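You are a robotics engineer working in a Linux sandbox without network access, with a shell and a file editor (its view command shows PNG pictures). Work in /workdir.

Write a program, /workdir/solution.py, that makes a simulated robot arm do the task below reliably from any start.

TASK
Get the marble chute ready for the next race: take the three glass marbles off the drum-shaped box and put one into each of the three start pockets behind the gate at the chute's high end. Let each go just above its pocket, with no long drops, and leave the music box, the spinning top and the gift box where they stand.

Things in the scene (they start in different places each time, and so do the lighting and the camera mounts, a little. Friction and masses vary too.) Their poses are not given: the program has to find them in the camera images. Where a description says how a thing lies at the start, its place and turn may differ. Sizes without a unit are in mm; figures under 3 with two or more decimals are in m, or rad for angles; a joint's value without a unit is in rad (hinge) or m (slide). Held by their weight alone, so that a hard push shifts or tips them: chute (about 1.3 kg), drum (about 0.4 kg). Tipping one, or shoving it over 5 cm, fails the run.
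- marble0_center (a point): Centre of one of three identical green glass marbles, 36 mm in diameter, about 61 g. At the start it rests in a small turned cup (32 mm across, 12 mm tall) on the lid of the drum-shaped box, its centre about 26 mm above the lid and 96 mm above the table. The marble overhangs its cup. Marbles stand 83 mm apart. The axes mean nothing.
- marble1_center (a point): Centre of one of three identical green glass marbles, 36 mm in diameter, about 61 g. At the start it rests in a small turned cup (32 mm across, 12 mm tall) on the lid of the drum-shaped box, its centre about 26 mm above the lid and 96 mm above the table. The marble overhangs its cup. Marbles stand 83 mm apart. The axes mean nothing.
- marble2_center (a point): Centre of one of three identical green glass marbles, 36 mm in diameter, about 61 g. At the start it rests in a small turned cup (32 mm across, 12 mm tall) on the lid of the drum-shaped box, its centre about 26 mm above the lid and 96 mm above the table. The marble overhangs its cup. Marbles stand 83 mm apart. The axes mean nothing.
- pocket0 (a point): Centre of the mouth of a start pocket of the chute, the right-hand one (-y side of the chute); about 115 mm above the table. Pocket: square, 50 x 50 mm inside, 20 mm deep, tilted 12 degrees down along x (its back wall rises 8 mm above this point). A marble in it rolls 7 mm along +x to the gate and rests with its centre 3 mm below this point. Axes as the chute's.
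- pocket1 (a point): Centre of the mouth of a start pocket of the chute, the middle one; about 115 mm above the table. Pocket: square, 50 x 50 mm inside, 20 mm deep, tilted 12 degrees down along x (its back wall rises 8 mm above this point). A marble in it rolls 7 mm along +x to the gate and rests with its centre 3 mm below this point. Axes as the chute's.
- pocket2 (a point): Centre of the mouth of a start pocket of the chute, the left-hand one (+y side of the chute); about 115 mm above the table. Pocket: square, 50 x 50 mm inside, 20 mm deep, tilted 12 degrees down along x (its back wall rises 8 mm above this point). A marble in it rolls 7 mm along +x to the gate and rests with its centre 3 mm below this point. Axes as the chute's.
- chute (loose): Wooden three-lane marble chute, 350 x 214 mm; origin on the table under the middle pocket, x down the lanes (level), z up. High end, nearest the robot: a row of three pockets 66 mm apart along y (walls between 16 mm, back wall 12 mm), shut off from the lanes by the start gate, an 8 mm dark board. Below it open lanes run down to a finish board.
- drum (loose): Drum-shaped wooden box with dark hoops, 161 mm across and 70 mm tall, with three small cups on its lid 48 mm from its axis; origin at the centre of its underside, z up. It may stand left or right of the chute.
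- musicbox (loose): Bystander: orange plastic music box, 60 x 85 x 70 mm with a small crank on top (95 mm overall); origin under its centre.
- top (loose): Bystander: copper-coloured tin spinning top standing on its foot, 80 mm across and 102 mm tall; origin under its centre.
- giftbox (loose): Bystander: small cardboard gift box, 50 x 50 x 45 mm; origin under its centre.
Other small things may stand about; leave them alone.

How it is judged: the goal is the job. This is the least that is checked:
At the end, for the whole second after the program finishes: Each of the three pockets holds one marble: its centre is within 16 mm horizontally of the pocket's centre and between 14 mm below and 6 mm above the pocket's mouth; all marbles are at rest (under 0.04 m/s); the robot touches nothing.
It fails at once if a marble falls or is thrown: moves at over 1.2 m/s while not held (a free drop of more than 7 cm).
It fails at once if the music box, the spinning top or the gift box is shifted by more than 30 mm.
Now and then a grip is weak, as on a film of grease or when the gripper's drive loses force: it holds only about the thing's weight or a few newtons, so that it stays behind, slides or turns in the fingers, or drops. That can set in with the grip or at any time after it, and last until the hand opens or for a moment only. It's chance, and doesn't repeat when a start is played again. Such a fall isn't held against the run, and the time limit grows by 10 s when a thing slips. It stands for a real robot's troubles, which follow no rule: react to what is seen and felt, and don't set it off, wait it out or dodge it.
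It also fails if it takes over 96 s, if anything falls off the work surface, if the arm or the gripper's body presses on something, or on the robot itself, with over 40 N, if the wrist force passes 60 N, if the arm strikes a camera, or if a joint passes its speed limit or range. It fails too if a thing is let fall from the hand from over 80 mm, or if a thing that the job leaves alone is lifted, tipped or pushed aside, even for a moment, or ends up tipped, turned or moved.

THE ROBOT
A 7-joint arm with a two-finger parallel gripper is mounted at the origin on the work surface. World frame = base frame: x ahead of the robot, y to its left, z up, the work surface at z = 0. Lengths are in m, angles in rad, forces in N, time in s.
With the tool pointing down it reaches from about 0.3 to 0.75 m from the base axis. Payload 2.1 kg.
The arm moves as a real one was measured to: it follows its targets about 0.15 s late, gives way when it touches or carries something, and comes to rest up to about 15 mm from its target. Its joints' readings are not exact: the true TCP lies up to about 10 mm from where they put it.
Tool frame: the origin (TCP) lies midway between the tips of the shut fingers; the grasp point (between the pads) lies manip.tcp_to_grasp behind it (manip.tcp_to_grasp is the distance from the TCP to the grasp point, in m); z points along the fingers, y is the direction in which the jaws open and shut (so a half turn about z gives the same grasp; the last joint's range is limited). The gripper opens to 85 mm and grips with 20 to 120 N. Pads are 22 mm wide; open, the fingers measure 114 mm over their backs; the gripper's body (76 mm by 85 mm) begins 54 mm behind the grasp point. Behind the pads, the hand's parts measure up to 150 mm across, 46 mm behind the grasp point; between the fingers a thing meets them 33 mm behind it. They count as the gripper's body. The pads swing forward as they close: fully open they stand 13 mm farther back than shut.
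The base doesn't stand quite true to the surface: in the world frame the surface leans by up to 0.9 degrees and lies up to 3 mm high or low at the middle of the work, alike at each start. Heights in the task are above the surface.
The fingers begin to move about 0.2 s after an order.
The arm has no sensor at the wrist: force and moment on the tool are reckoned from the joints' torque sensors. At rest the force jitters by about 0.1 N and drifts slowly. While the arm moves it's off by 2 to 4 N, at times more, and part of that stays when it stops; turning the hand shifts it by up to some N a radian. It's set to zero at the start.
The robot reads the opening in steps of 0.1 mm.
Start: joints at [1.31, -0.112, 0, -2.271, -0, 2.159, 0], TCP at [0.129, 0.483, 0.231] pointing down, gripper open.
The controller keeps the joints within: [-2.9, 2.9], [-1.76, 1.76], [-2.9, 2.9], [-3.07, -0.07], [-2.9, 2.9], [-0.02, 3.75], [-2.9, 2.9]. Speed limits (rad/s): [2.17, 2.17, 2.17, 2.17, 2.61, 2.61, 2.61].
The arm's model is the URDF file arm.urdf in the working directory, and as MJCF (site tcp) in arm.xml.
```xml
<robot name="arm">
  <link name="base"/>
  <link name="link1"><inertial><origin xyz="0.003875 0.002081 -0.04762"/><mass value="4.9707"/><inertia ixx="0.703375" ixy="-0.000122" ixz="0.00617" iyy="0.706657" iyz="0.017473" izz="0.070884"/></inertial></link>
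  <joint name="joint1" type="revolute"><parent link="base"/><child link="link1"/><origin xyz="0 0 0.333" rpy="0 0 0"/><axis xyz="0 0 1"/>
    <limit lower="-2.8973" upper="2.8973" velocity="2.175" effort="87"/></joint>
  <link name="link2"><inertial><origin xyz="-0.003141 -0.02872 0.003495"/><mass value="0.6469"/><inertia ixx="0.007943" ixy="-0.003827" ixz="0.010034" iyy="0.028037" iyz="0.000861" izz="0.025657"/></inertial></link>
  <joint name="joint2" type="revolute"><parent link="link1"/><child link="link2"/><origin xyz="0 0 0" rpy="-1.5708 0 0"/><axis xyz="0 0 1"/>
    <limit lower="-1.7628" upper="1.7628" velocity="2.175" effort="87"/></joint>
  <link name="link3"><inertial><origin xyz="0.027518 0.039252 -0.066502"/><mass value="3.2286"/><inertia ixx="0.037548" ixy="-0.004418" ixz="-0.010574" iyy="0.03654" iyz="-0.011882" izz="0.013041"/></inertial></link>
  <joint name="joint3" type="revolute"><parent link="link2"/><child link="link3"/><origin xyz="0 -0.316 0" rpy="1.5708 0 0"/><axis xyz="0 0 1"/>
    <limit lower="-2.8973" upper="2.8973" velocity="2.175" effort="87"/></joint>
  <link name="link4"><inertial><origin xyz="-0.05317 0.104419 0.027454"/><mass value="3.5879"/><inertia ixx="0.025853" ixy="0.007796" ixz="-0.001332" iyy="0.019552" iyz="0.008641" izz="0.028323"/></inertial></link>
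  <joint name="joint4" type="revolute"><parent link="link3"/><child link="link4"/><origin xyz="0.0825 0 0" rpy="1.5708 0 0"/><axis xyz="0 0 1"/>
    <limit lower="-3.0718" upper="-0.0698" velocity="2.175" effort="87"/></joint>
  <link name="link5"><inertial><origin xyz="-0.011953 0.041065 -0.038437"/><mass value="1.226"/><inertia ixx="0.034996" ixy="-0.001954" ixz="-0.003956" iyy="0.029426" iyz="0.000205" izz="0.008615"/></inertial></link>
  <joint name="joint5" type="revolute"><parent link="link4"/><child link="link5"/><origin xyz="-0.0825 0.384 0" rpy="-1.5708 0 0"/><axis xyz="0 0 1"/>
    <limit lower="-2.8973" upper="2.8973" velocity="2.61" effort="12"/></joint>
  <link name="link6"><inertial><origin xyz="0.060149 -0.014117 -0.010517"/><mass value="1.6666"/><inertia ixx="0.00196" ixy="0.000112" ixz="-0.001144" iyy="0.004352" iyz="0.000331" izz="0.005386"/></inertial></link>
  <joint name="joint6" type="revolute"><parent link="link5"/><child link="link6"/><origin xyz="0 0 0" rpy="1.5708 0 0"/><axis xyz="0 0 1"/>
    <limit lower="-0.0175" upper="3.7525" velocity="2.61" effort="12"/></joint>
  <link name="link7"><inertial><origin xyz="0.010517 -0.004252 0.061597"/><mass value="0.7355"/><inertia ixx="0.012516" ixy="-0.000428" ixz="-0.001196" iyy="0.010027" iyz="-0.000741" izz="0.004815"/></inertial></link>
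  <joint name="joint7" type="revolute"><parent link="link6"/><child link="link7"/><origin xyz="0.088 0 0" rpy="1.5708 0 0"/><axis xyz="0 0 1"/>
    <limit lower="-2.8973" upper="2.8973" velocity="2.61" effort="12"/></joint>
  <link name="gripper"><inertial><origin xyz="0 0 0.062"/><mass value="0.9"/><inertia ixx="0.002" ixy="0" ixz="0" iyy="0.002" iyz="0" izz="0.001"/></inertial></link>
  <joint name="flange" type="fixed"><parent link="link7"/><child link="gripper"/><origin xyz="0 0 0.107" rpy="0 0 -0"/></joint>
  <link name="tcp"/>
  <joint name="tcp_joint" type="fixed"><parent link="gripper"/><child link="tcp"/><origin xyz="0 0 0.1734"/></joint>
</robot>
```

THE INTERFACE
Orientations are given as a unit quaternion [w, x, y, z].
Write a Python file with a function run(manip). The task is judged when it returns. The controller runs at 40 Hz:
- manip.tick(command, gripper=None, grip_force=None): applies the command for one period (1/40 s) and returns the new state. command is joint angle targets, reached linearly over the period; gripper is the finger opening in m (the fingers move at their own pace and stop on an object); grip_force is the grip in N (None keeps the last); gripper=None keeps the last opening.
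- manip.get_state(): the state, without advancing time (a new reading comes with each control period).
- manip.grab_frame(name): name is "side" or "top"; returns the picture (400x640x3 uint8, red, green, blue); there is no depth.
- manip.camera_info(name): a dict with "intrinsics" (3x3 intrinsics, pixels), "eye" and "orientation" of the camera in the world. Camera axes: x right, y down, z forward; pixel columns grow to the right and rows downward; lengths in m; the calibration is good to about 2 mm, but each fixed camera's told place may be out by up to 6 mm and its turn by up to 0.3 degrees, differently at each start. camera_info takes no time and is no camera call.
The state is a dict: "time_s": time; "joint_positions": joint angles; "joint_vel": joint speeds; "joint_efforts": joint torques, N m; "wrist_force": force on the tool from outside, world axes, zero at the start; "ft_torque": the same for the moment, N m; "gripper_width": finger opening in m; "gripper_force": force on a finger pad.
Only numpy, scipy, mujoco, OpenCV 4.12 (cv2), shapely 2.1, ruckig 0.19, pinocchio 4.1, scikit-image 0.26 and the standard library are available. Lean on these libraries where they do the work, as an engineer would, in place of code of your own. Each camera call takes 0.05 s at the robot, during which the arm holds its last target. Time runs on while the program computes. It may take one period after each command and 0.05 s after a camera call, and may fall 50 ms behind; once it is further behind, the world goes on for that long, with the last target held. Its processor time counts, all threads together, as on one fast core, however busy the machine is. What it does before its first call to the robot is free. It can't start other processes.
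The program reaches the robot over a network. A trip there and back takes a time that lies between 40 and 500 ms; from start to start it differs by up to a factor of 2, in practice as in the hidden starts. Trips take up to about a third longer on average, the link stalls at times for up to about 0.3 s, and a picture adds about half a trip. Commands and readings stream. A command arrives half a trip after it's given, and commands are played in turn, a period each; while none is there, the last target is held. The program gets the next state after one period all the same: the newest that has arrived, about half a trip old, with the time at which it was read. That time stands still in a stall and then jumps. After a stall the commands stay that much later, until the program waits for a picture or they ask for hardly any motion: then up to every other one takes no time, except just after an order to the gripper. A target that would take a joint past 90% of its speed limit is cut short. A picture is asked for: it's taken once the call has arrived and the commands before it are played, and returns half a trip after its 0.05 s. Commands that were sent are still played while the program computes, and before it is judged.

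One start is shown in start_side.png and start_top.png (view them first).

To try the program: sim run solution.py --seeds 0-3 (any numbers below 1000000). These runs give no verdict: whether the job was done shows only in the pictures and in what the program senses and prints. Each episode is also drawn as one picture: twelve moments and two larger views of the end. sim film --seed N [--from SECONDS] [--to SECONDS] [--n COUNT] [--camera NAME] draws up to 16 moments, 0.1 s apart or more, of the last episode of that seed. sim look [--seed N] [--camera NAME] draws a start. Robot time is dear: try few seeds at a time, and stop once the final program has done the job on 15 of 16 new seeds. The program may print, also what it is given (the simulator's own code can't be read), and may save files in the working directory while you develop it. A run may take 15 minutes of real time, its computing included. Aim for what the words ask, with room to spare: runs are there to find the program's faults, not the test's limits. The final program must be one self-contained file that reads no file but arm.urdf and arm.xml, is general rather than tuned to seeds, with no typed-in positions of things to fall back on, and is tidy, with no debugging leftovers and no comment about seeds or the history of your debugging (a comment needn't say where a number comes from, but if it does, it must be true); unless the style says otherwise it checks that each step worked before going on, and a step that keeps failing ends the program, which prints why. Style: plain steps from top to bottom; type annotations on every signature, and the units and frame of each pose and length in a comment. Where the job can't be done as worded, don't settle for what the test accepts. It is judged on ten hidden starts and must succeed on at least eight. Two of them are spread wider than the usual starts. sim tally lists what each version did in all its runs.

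View /workdir/start_side.png

View /workdir/start_top.png

```bash
cd /workdir; ls -la; cat arm.xml; sim --help; sim run --help; sim look --help; sim film --help; nproc
```

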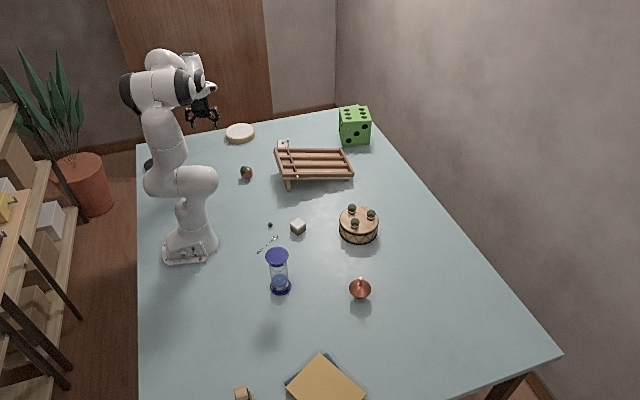

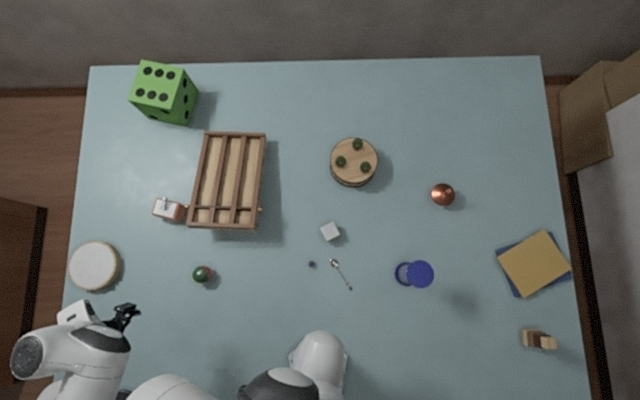

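```text
total 684
drwxr-xr-x  3 agent agent   4096 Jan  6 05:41 .
drwxr-xr-x 23 root  root    4096 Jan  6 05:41 ..
-rw-r--r--  1 agent agent   3563 Jan  1  1970 arm.urdf
-rw-r--r--  1 agent agent   2534 Jan  1  1970 arm.xml
drwxr-xr-x  2 agent agent   4096 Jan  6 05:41 pics
-rw-r--r--  1 agent agent 349957 Jan  1  1970 start_side.png
-rw-r--r--  1 agent agent 327491 Jan  1  1970 start_top.png
<mujoco model="arm">
  <compiler angle="radian" eulerseq="XYZ"/>
  <worldbody>
    <body name="link1" pos="0 0 0.333" euler="0 0 0">
      <joint name="joint1" axis="0 0 1" range="-2.8973 2.8973" armature="0.178"/>
      <inertial pos="0.003875 0.002081 -0.04762" mass="4.9707" fullinertia="0.703375 0.706657 0.070884 -0.000122 0.00617 0.017473"/>
      <body name="link2" pos="0 0 0" euler="-1.5708 0 0">
        <joint name="joint2" axis="0 0 1" range="-1.7628 1.7628" armature="0.224"/>
        <inertial pos="-0.003141 -0.02872 0.003495" mass="0.6469" fullinertia="0.007943 0.028037 0.025657 -0.003827 0.010034 0.000861"/>
        <body name="link3" pos="0 -0.316 0" euler="1.5708 0 0">
          <joint name="joint3" axis="0 0 1" range="-2.8973 2.8973" armature="0.163"/>
          <inertial pos="0.027518 0.039252 -0.066502" mass="3.2286" fullinertia="0.037548 0.03654 0.013041 -0.004418 -0.010574 -0.011882"/>
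          <body name="link4" pos="0.0825 0 0" euler="1.5708 0 0">
            <joint name="joint4" axis="0 0 1" range="-3.0718 -0.0698" armature="0.0147"/>
            <inertial pos="-0.05317 0.104419 0.027454" mass="3.5879" fullinertia="0.025853 0.019552 0.028323 0.007796 -0.001332 0.008641"/>
            <body name="link5" pos="-0.0825 0.384 0" euler="-1.5708 0 0">
              <joint name="joint5" axis="0 0 1" range="-2.8973 2.8973" armature="0.0793"/>
              <inertial pos="-0.011953 0.041065 -0.038437" mass="1.226" fullinertia="0.034996 0.029426 0.008615 -0.001954 -0.003956 0.000205"/>
              <body name="link6" pos="0 0 0" euler="1.5708 0 0">
                <joint name="joint6" axis="0 0 1" range="-0.0175 3.7525" armature="0.0414"/>
                <inertial pos="0.060149 -0.014117 -0.010517" mass="1.6666" fullinertia="0.00196 0.004352 0.005386 0.000112 -0.001144 0.000331"/>
                <body name="link7" pos="0.088 0 0" euler="1.5708 0 0">
                  <joint name="joint7" axis="0 0 1" range="-2.8973 2.8973" armature="0.0268"/>
                  <inertial pos="0.010517 -0.004252 0.061597" mass="0.7355" fullinertia="0.012516 0.010027 0.004815 -0.000428 -0.001196 -0.000741"/>
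                  <body name="gripper" pos="0 0 0.107" euler="0 0 -0">
                    <inertial pos="0 0 0.062" mass="0.9" diaginertia="0.002 0.002 0.001"/>
                    <site name="tcp" pos="0 0 0.1734"/>
                  </body>
                </body>
              </body>
            </body>
          </body>
        </body>
      </body>
    </body>
  </worldbody>
</mujoco>usage: sim [-h] {run,look,film,tally} ...

positional arguments:
  {run,look,film,tally}

options:
  -h, --help            show this help message and exit
usage: sim run [-h] [--seeds SEEDS] [--film] program

positional arguments:
  program

options:
  -h, --help     show this help message and exit
  --seeds SEEDS
  --film
usage: sim look [-h] [--seed SEED] [--camera CAMERA]

options:
  -h, --help       show this help message and exit
  --seed SEED
  --camera CAMERA
usage: sim film [-h] [--seed SEED] [--from START] [--to STOP] [--n N]
                [--camera CAMERA]

options:
  -h, --help       show this help message and exit
  --seed SEED
  --from START
  --to STOP
  --n N
  --camera CAMERA
4
```

```bash
cd /workdir; sim look --seed 1; sim look --seed 2 --camera top; ls -la pics; sim tally; python -c "import matplotlib; print('mpl')"; python -c "import PIL; print('pil')"
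```

```bash
cd /workdir; mkdir -p dev data; cat > dev/grab.py <<'E'
import numpy as np, pickle, time, os
def run(manip):
    d={'tcp_to_grasp':manip.tcp_to_grasp,'state':manip.get_state()}
    for n in('top','side'):
        d[n+'_info']=manip.camera_info(n)
        d[n]=[manip.grab_frame(n) for _ in range(3)]
    d['end']=manip.get_state()
    print(d['tcp_to_grasp'],d['state'],d['top_info'],d['side_info'],d['end']['time_s'], os.getcwd())
    k=0
    while os.path.exists(f'/workdir/data/s{k}.pkl'):k+=1
    pickle.dump(d,open(f'/workdir/data/s{k}.pkl','wb'));print('saved',k)
E
time sim run dev/grab.py --seeds 0-1; ls data pics
```

```text
picture: /workdir/pics/look_1.png
picture: /workdir/pics/look_2.png
total 692
drwxr-xr-x 2 agent agent   4096 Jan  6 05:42 .
drwxr-xr-x 3 agent agent   4096 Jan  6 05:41 ..
-rw-r--r-- 1 agent agent 357698 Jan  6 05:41 look_1.png
-rw-r--r-- 1 agent agent 336529 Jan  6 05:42 look_2.png
no runs yet
pil
Traceback (most recent call last):
  File "<string>", line 1, in <module>
    import matplotlib; print('mpl')
    ^^^^^^^^^^^^^^^^^
ModuleNotFoundError: No module named 'matplotlib'
```

```text
seed 0: ran (3.26 s)
  peaks (forces smoothed over 0.04 s; joint_speed as a share of its limit): {'wrist_N': 0.04, 'joint_speed': 0.0}
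  printed:
    0.0187 {'time_s': 0.0, 'joint_positions': array([ 1.30999847e+00, -1.12192728e-01,  2.84028632e-06, -2.27242207e+00,
           -5.56649484e-08,  2.15901826e+00,  2.75885760e-06]), 'joint_vel': array([-1.97635531e-03, -1.23318717e-03, -1.49042894e-03,  9.76392810e-05,
            9.35321519e-04,  2.74978881e-03,  2.35491679e-04]), 'joint_efforts': array([ -0.33917345, -26.41372237,  -0.49342692,  22.68134493,
             0.57501606,   2.52824239,   0.04871642]), 'wrist_force': array([0., 0., 0.]), 'ft_torque': array([-0.00354998, -0.00229626, -0.00533974]), 'gripper_force': 0.0, 'gripper_width': 0.085344} {'intrinsics': array([[361.59742872,   0.        , 318.70917202],
           [  0.        , 361.59742872, 202.01995514],
           [  0.        ,   0.        ,   1.        ]]), 'eye': array([ 0.2541163 , -0.0390341 ,  1.20518663]), 'orientation': array([ 0.08022876, -0.69397468,  0.71158997, -0.07484789])} {'intrinsics': array([[400.19507829,   0.        , 318.43561735],
           [  0.        , 400.19507829, 204.67110323],
           [  0.        ,   0.        ,   1.        ]]), 'eye': array([ 0.11925038, -1.17671997,  1.18319411]), 'orientation': array([-0.40052588,  0.90143844, -0.15160941,  0.0632641 ])} 1.85 /workdir
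    saved 0
seed 1: ran (3.61 s)
  peaks (forces smoothed over 0.04 s; joint_speed as a share of its limit): {'wrist_N': 0.04, 'joint_speed': 0.0}
  printed:
    0.0187 {'time_s': 0.0, 'joint_positions': array([ 1.31000030e+00, -1.12191049e-01,  2.84830236e-07, -2.27242389e+00,
            4.61967855e-07,  2.15902311e+00, -8.63031071e-07]), 'joint_vel': array([-0.00167961, -0.00047956,  0.00238119,  0.00185317,  0.00119005,
            0.00120945,  0.00081687]), 'joint_efforts': array([ -0.33862471, -26.40963922,  -0.49146401,  22.68620545,
             0.57865327,   2.5298106 ,   0.04865249]), 'wrist_force': array([0., 0., 0.]), 'ft_torque': array([ 0.00526931, -0.01205593,  0.00356687]), 'gripper_force': 0.0, 'gripper_width': 0.085344} {'intrinsics': array([[361.59742872,   0.        , 318.70917202],
           [  0.        , 361.59742872, 202.01995514],
           [  0.        ,   0.        ,   1.        ]]), 'eye': array([ 0.23684794, -0.02863607,  1.22652727]), 'orientation': array([ 0.08490764, -0.68819213,  0.7165818 , -0.0754507 ])} {'intrinsics': array([[400.19507829,   0.        , 318.43561735],
           [  0.        , 400.19507829, 204.67110323],
           [  0.        ,   0.        ,   1.        ]]), 'eye': array([ 0.11897939, -1.16251026,  1.19773387]), 'orientation': array([-0.39743092,  0.90032419, -0.16846567,  0.0555368 ])} 2.1917 /workdir
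    saved 1
2 run
data:
s0.pkl
s1.pkl

pics:
look_1.png
look_2.png

real	0m17.837s
user	0m0.059s
sys	0m0.000s
```

```bash
cd /workdir; sim run dev/grab.py --seeds 2-11 | grep -E "seed|saved"; cat > dev/mont.py <<'E'
import pickle,cv2,numpy as np
for n in('top','side'):
    ims=[pickle.load(open(f'data/s{k}.pkl','rb'))[n][0] for k in range(12)]
    cv2.imwrite(f'pics/m_{n}.png',np.vstack([np.hstack(ims[i*3:i*3+3]) for i in range(4)])[:,:,::-1])
E
python dev/mont.py
```

View /workdir/pics/m_top.png

View /workdir/pics/m_side.png

```text
seed 2: ran (3.89 s)
    saved 5
seed 3: ran (3.63 s)
    saved 4
seed 4: ran (3.09 s)
    saved 2
seed 5: ran (3.39 s)
    saved 3
seed 6: ran (3.63 s)
    saved 7
seed 7: ran (3.16 s)
    saved 6
seed 8: ran (3.73 s)
    saved 9
seed 9: ran (4.2 s)
    saved 8
seed 10: ran (4.16 s)
    saved 11
seed 11: ran (3.11 s)
    saved 10
```

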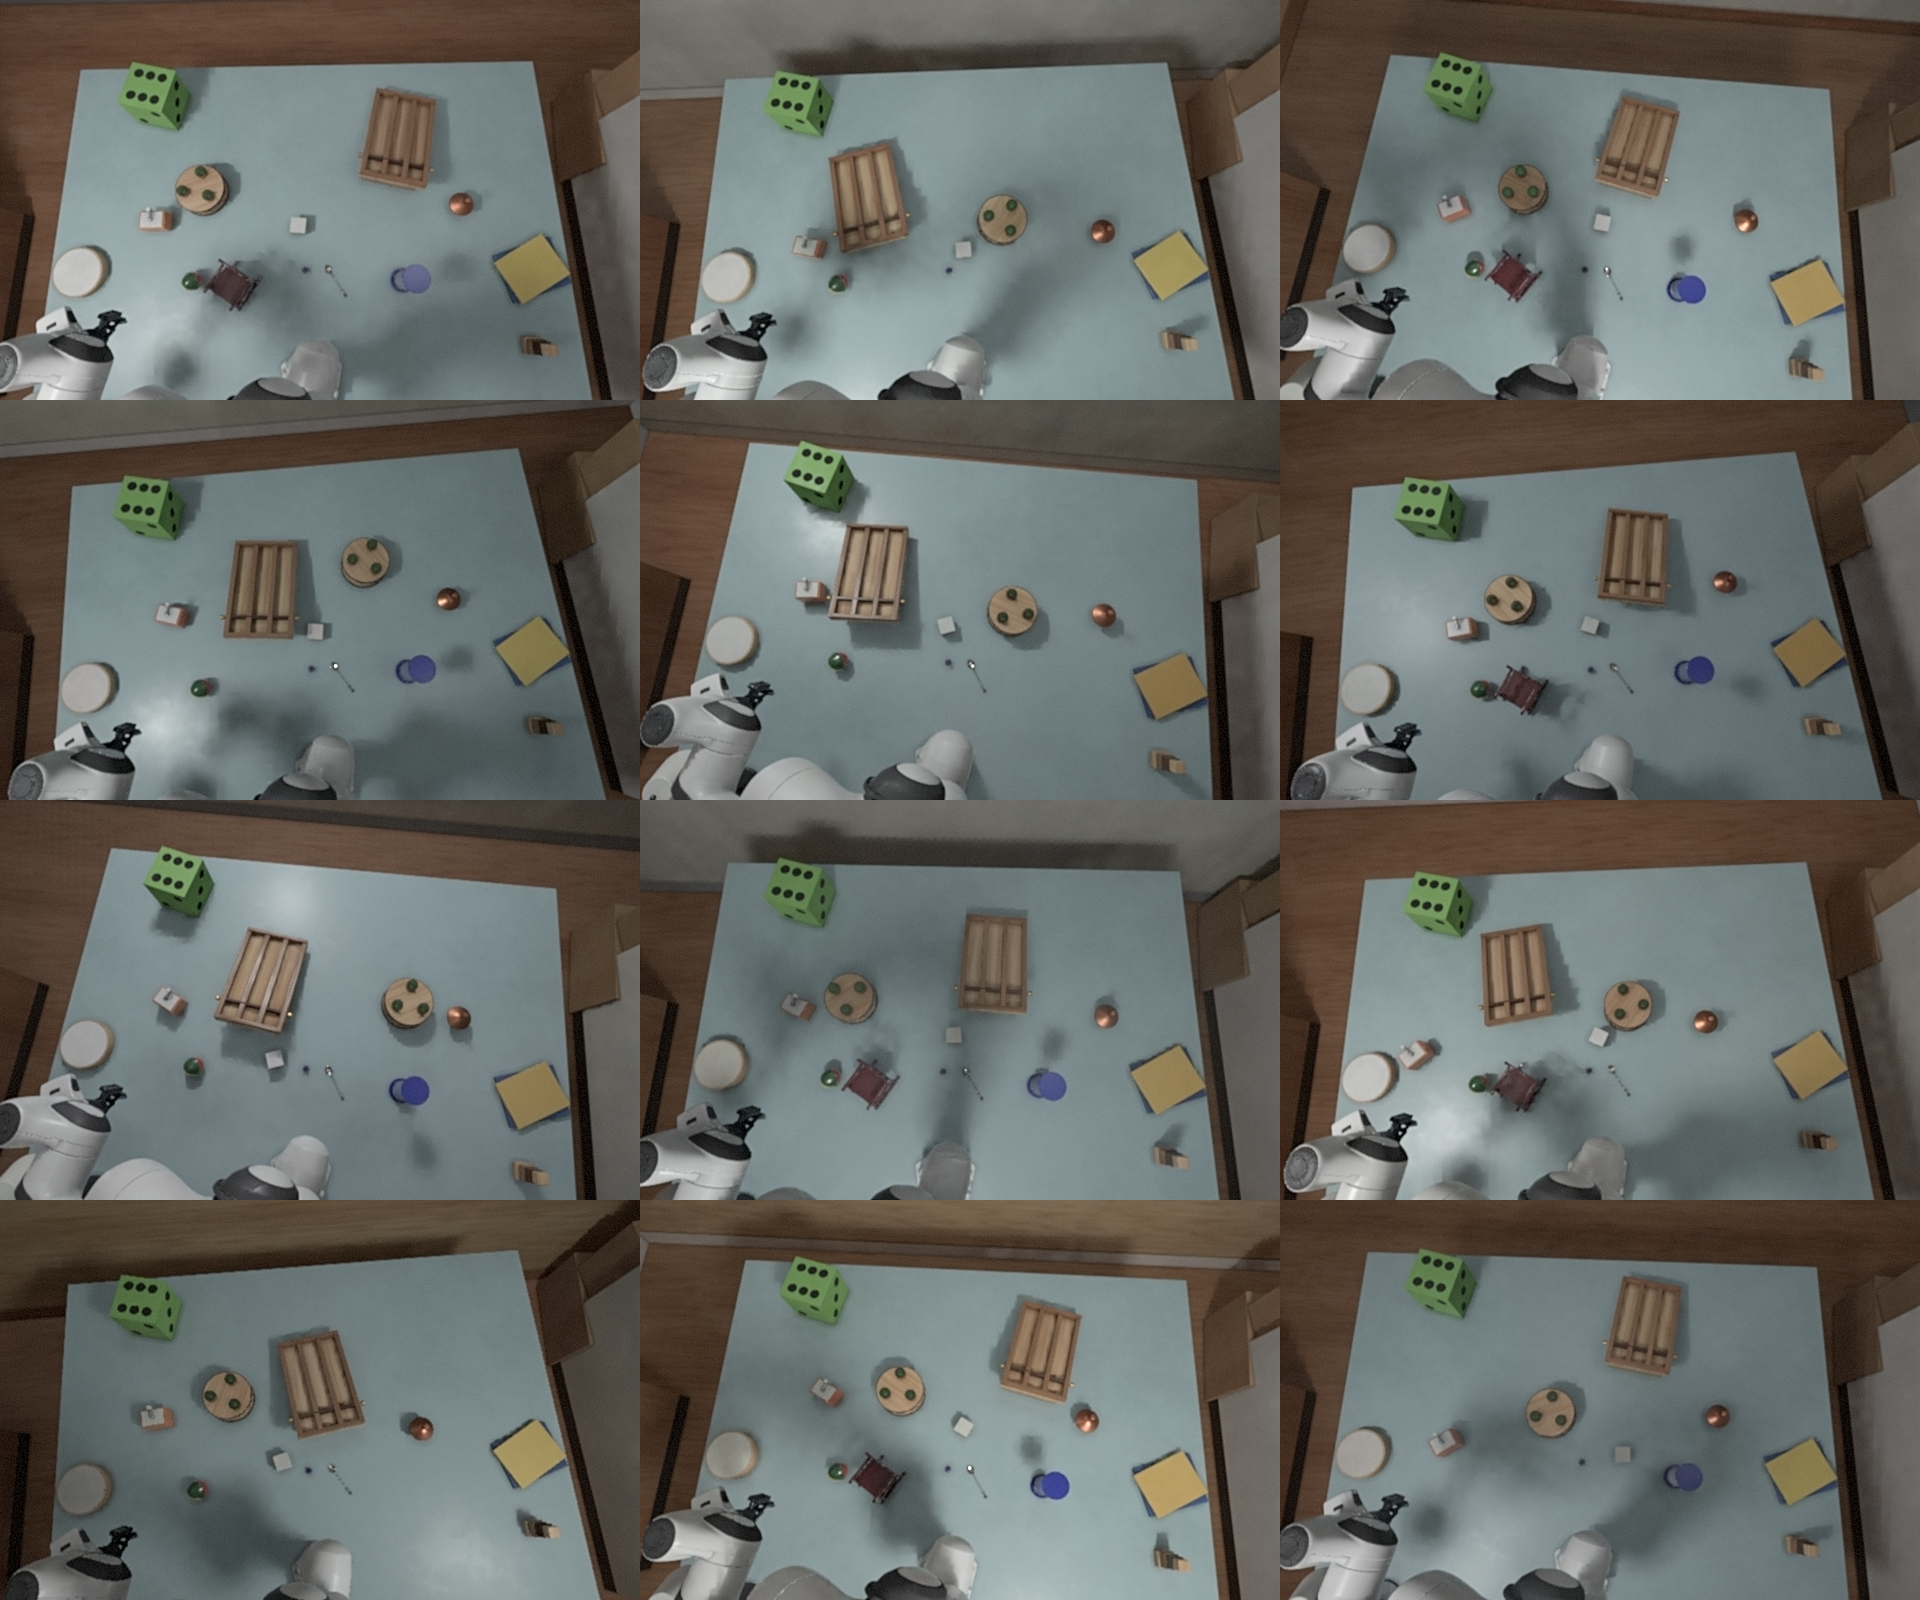

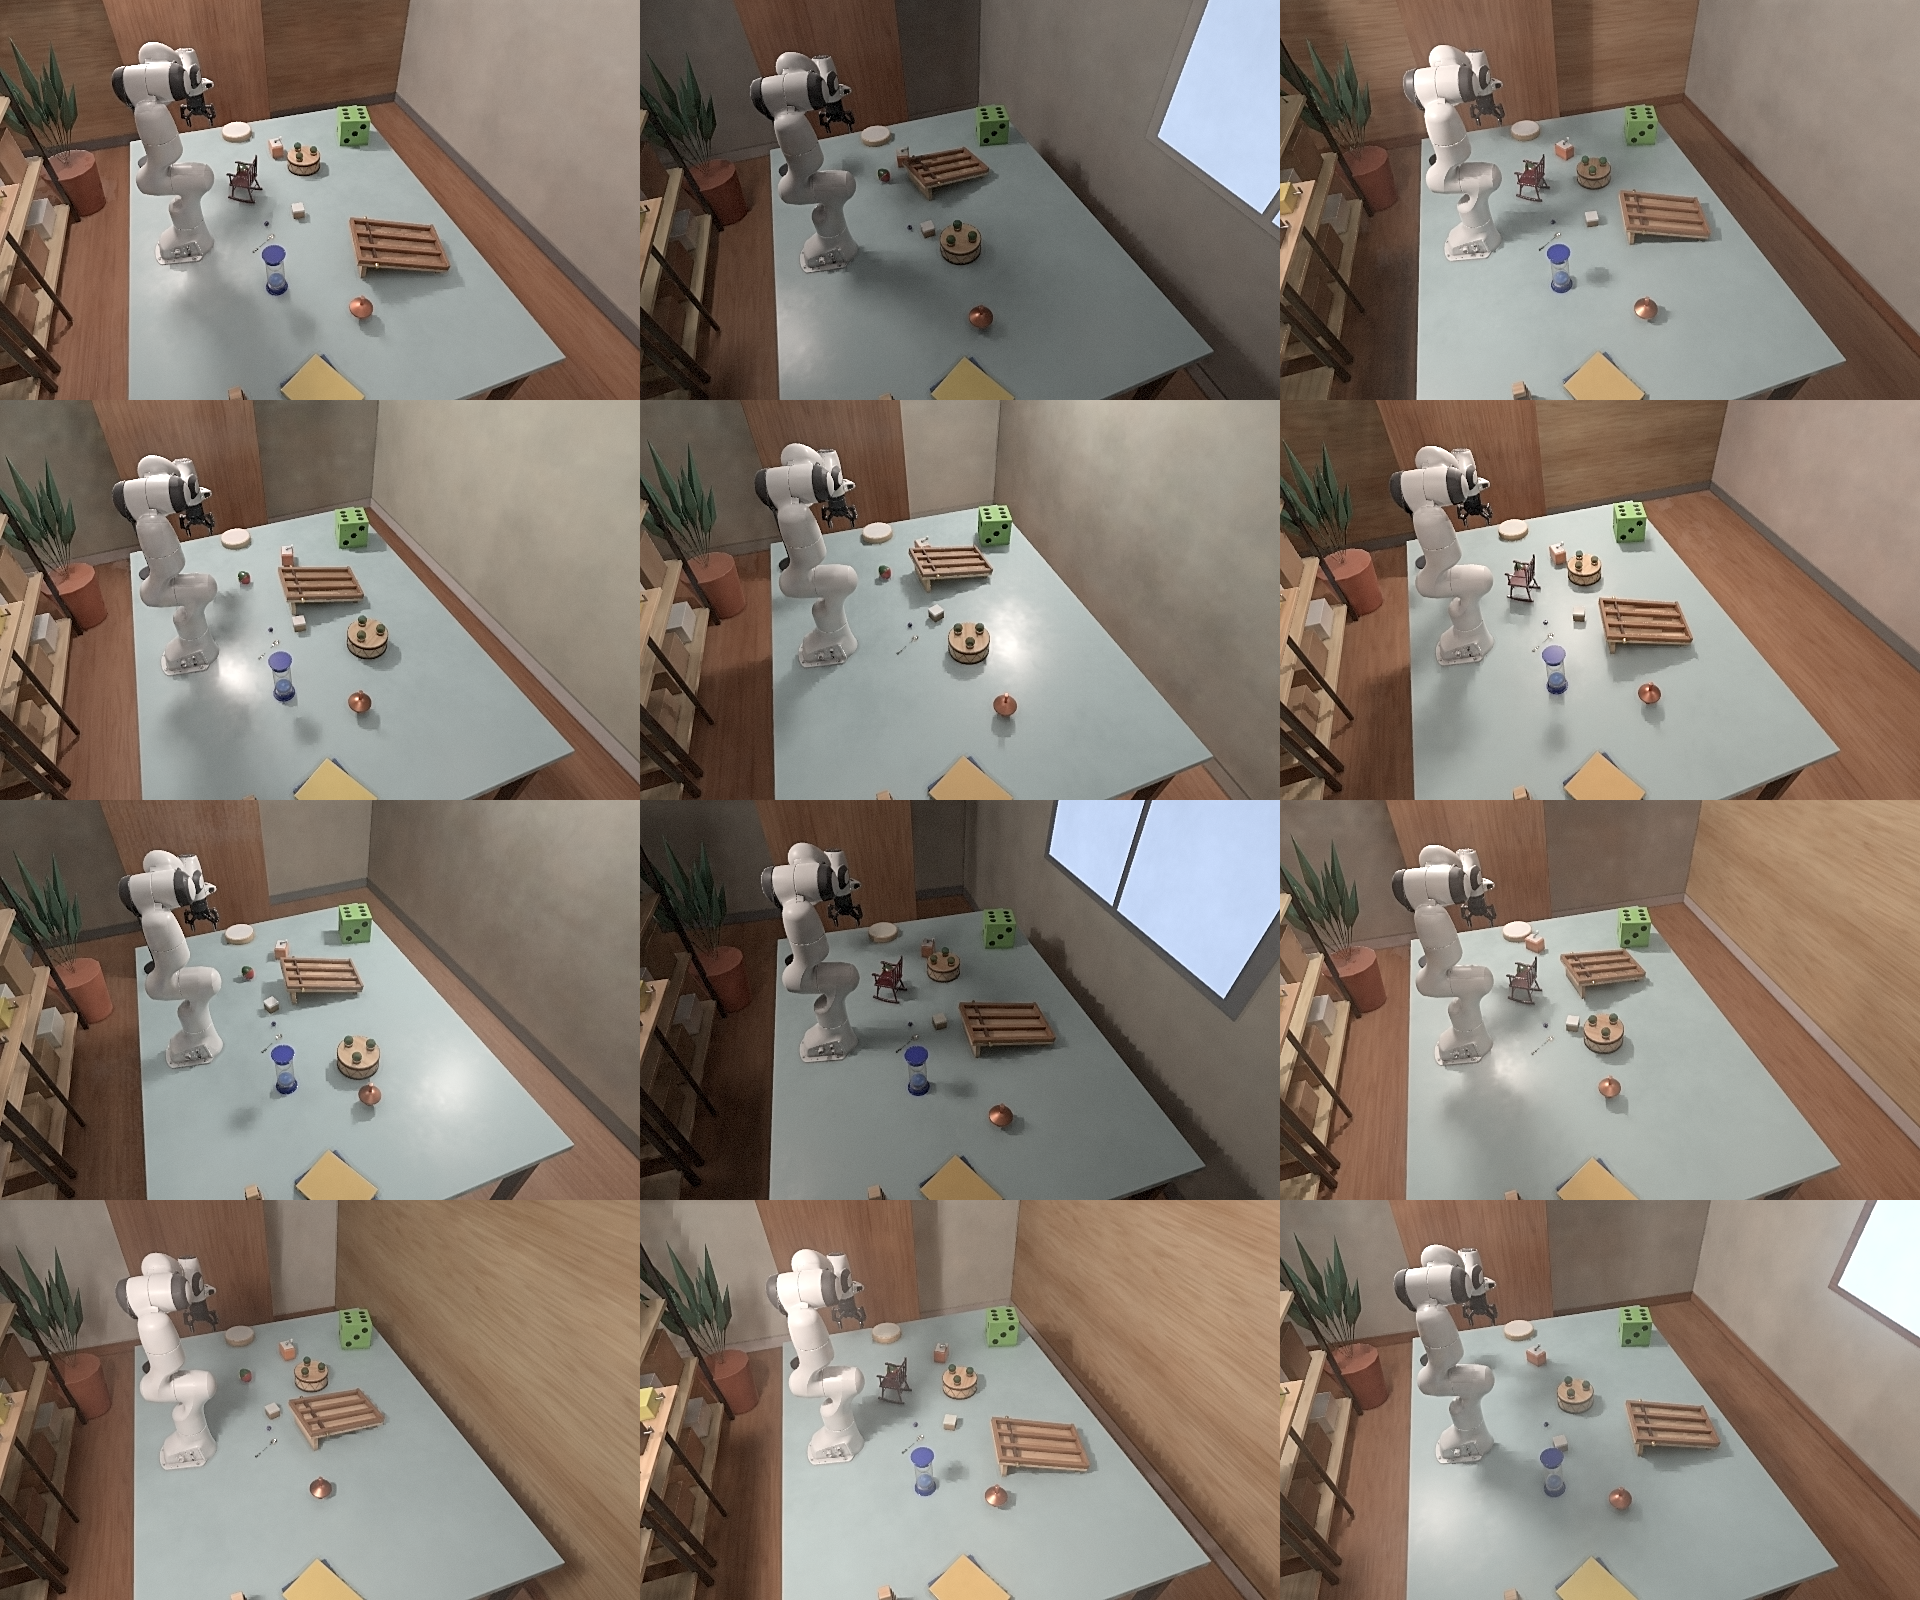

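```bash
cd /workdir; cat > dev/zoom.py <<'E'
import pickle,cv2,numpy as np
def cr(k,n,x,y,w,h,s):
    d=pickle.load(open(f'data/s{k}.pkl','rb'));im=np.mean(d[n],0).astype(np.uint8)
    return cv2.resize(im[y:y+h,x:x+w],None,fx=s,fy=s,interpolation=cv2.INTER_CUBIC)
a=np.hstack([cr(0,'top',340,80,120,120,6),cr(0,'side',340,185,120,120,6)])
b=np.hstack([cr(0,'top',172,160,60,60,12),cr(0,'side',275,130,60,60,12)])
cv2.imwrite('pics/z.png',np.vstack([a,b])[:,:,::-1])
a=np.hstack([cr(4,'top',170,115,120,120,6),cr(9,'side',275,155,120,120,6)])
b=np.hstack([cr(4,'top',342,180,60,60,12),cr(4,'side',300,210,60,60,12)])
cv2.imwrite('pics/z2.png',np.vstack([a,b])[:,:,::-1])
E
python dev/zoom.py
```

View /workdir/pics/z.png

View /workdir/pics/z2.png

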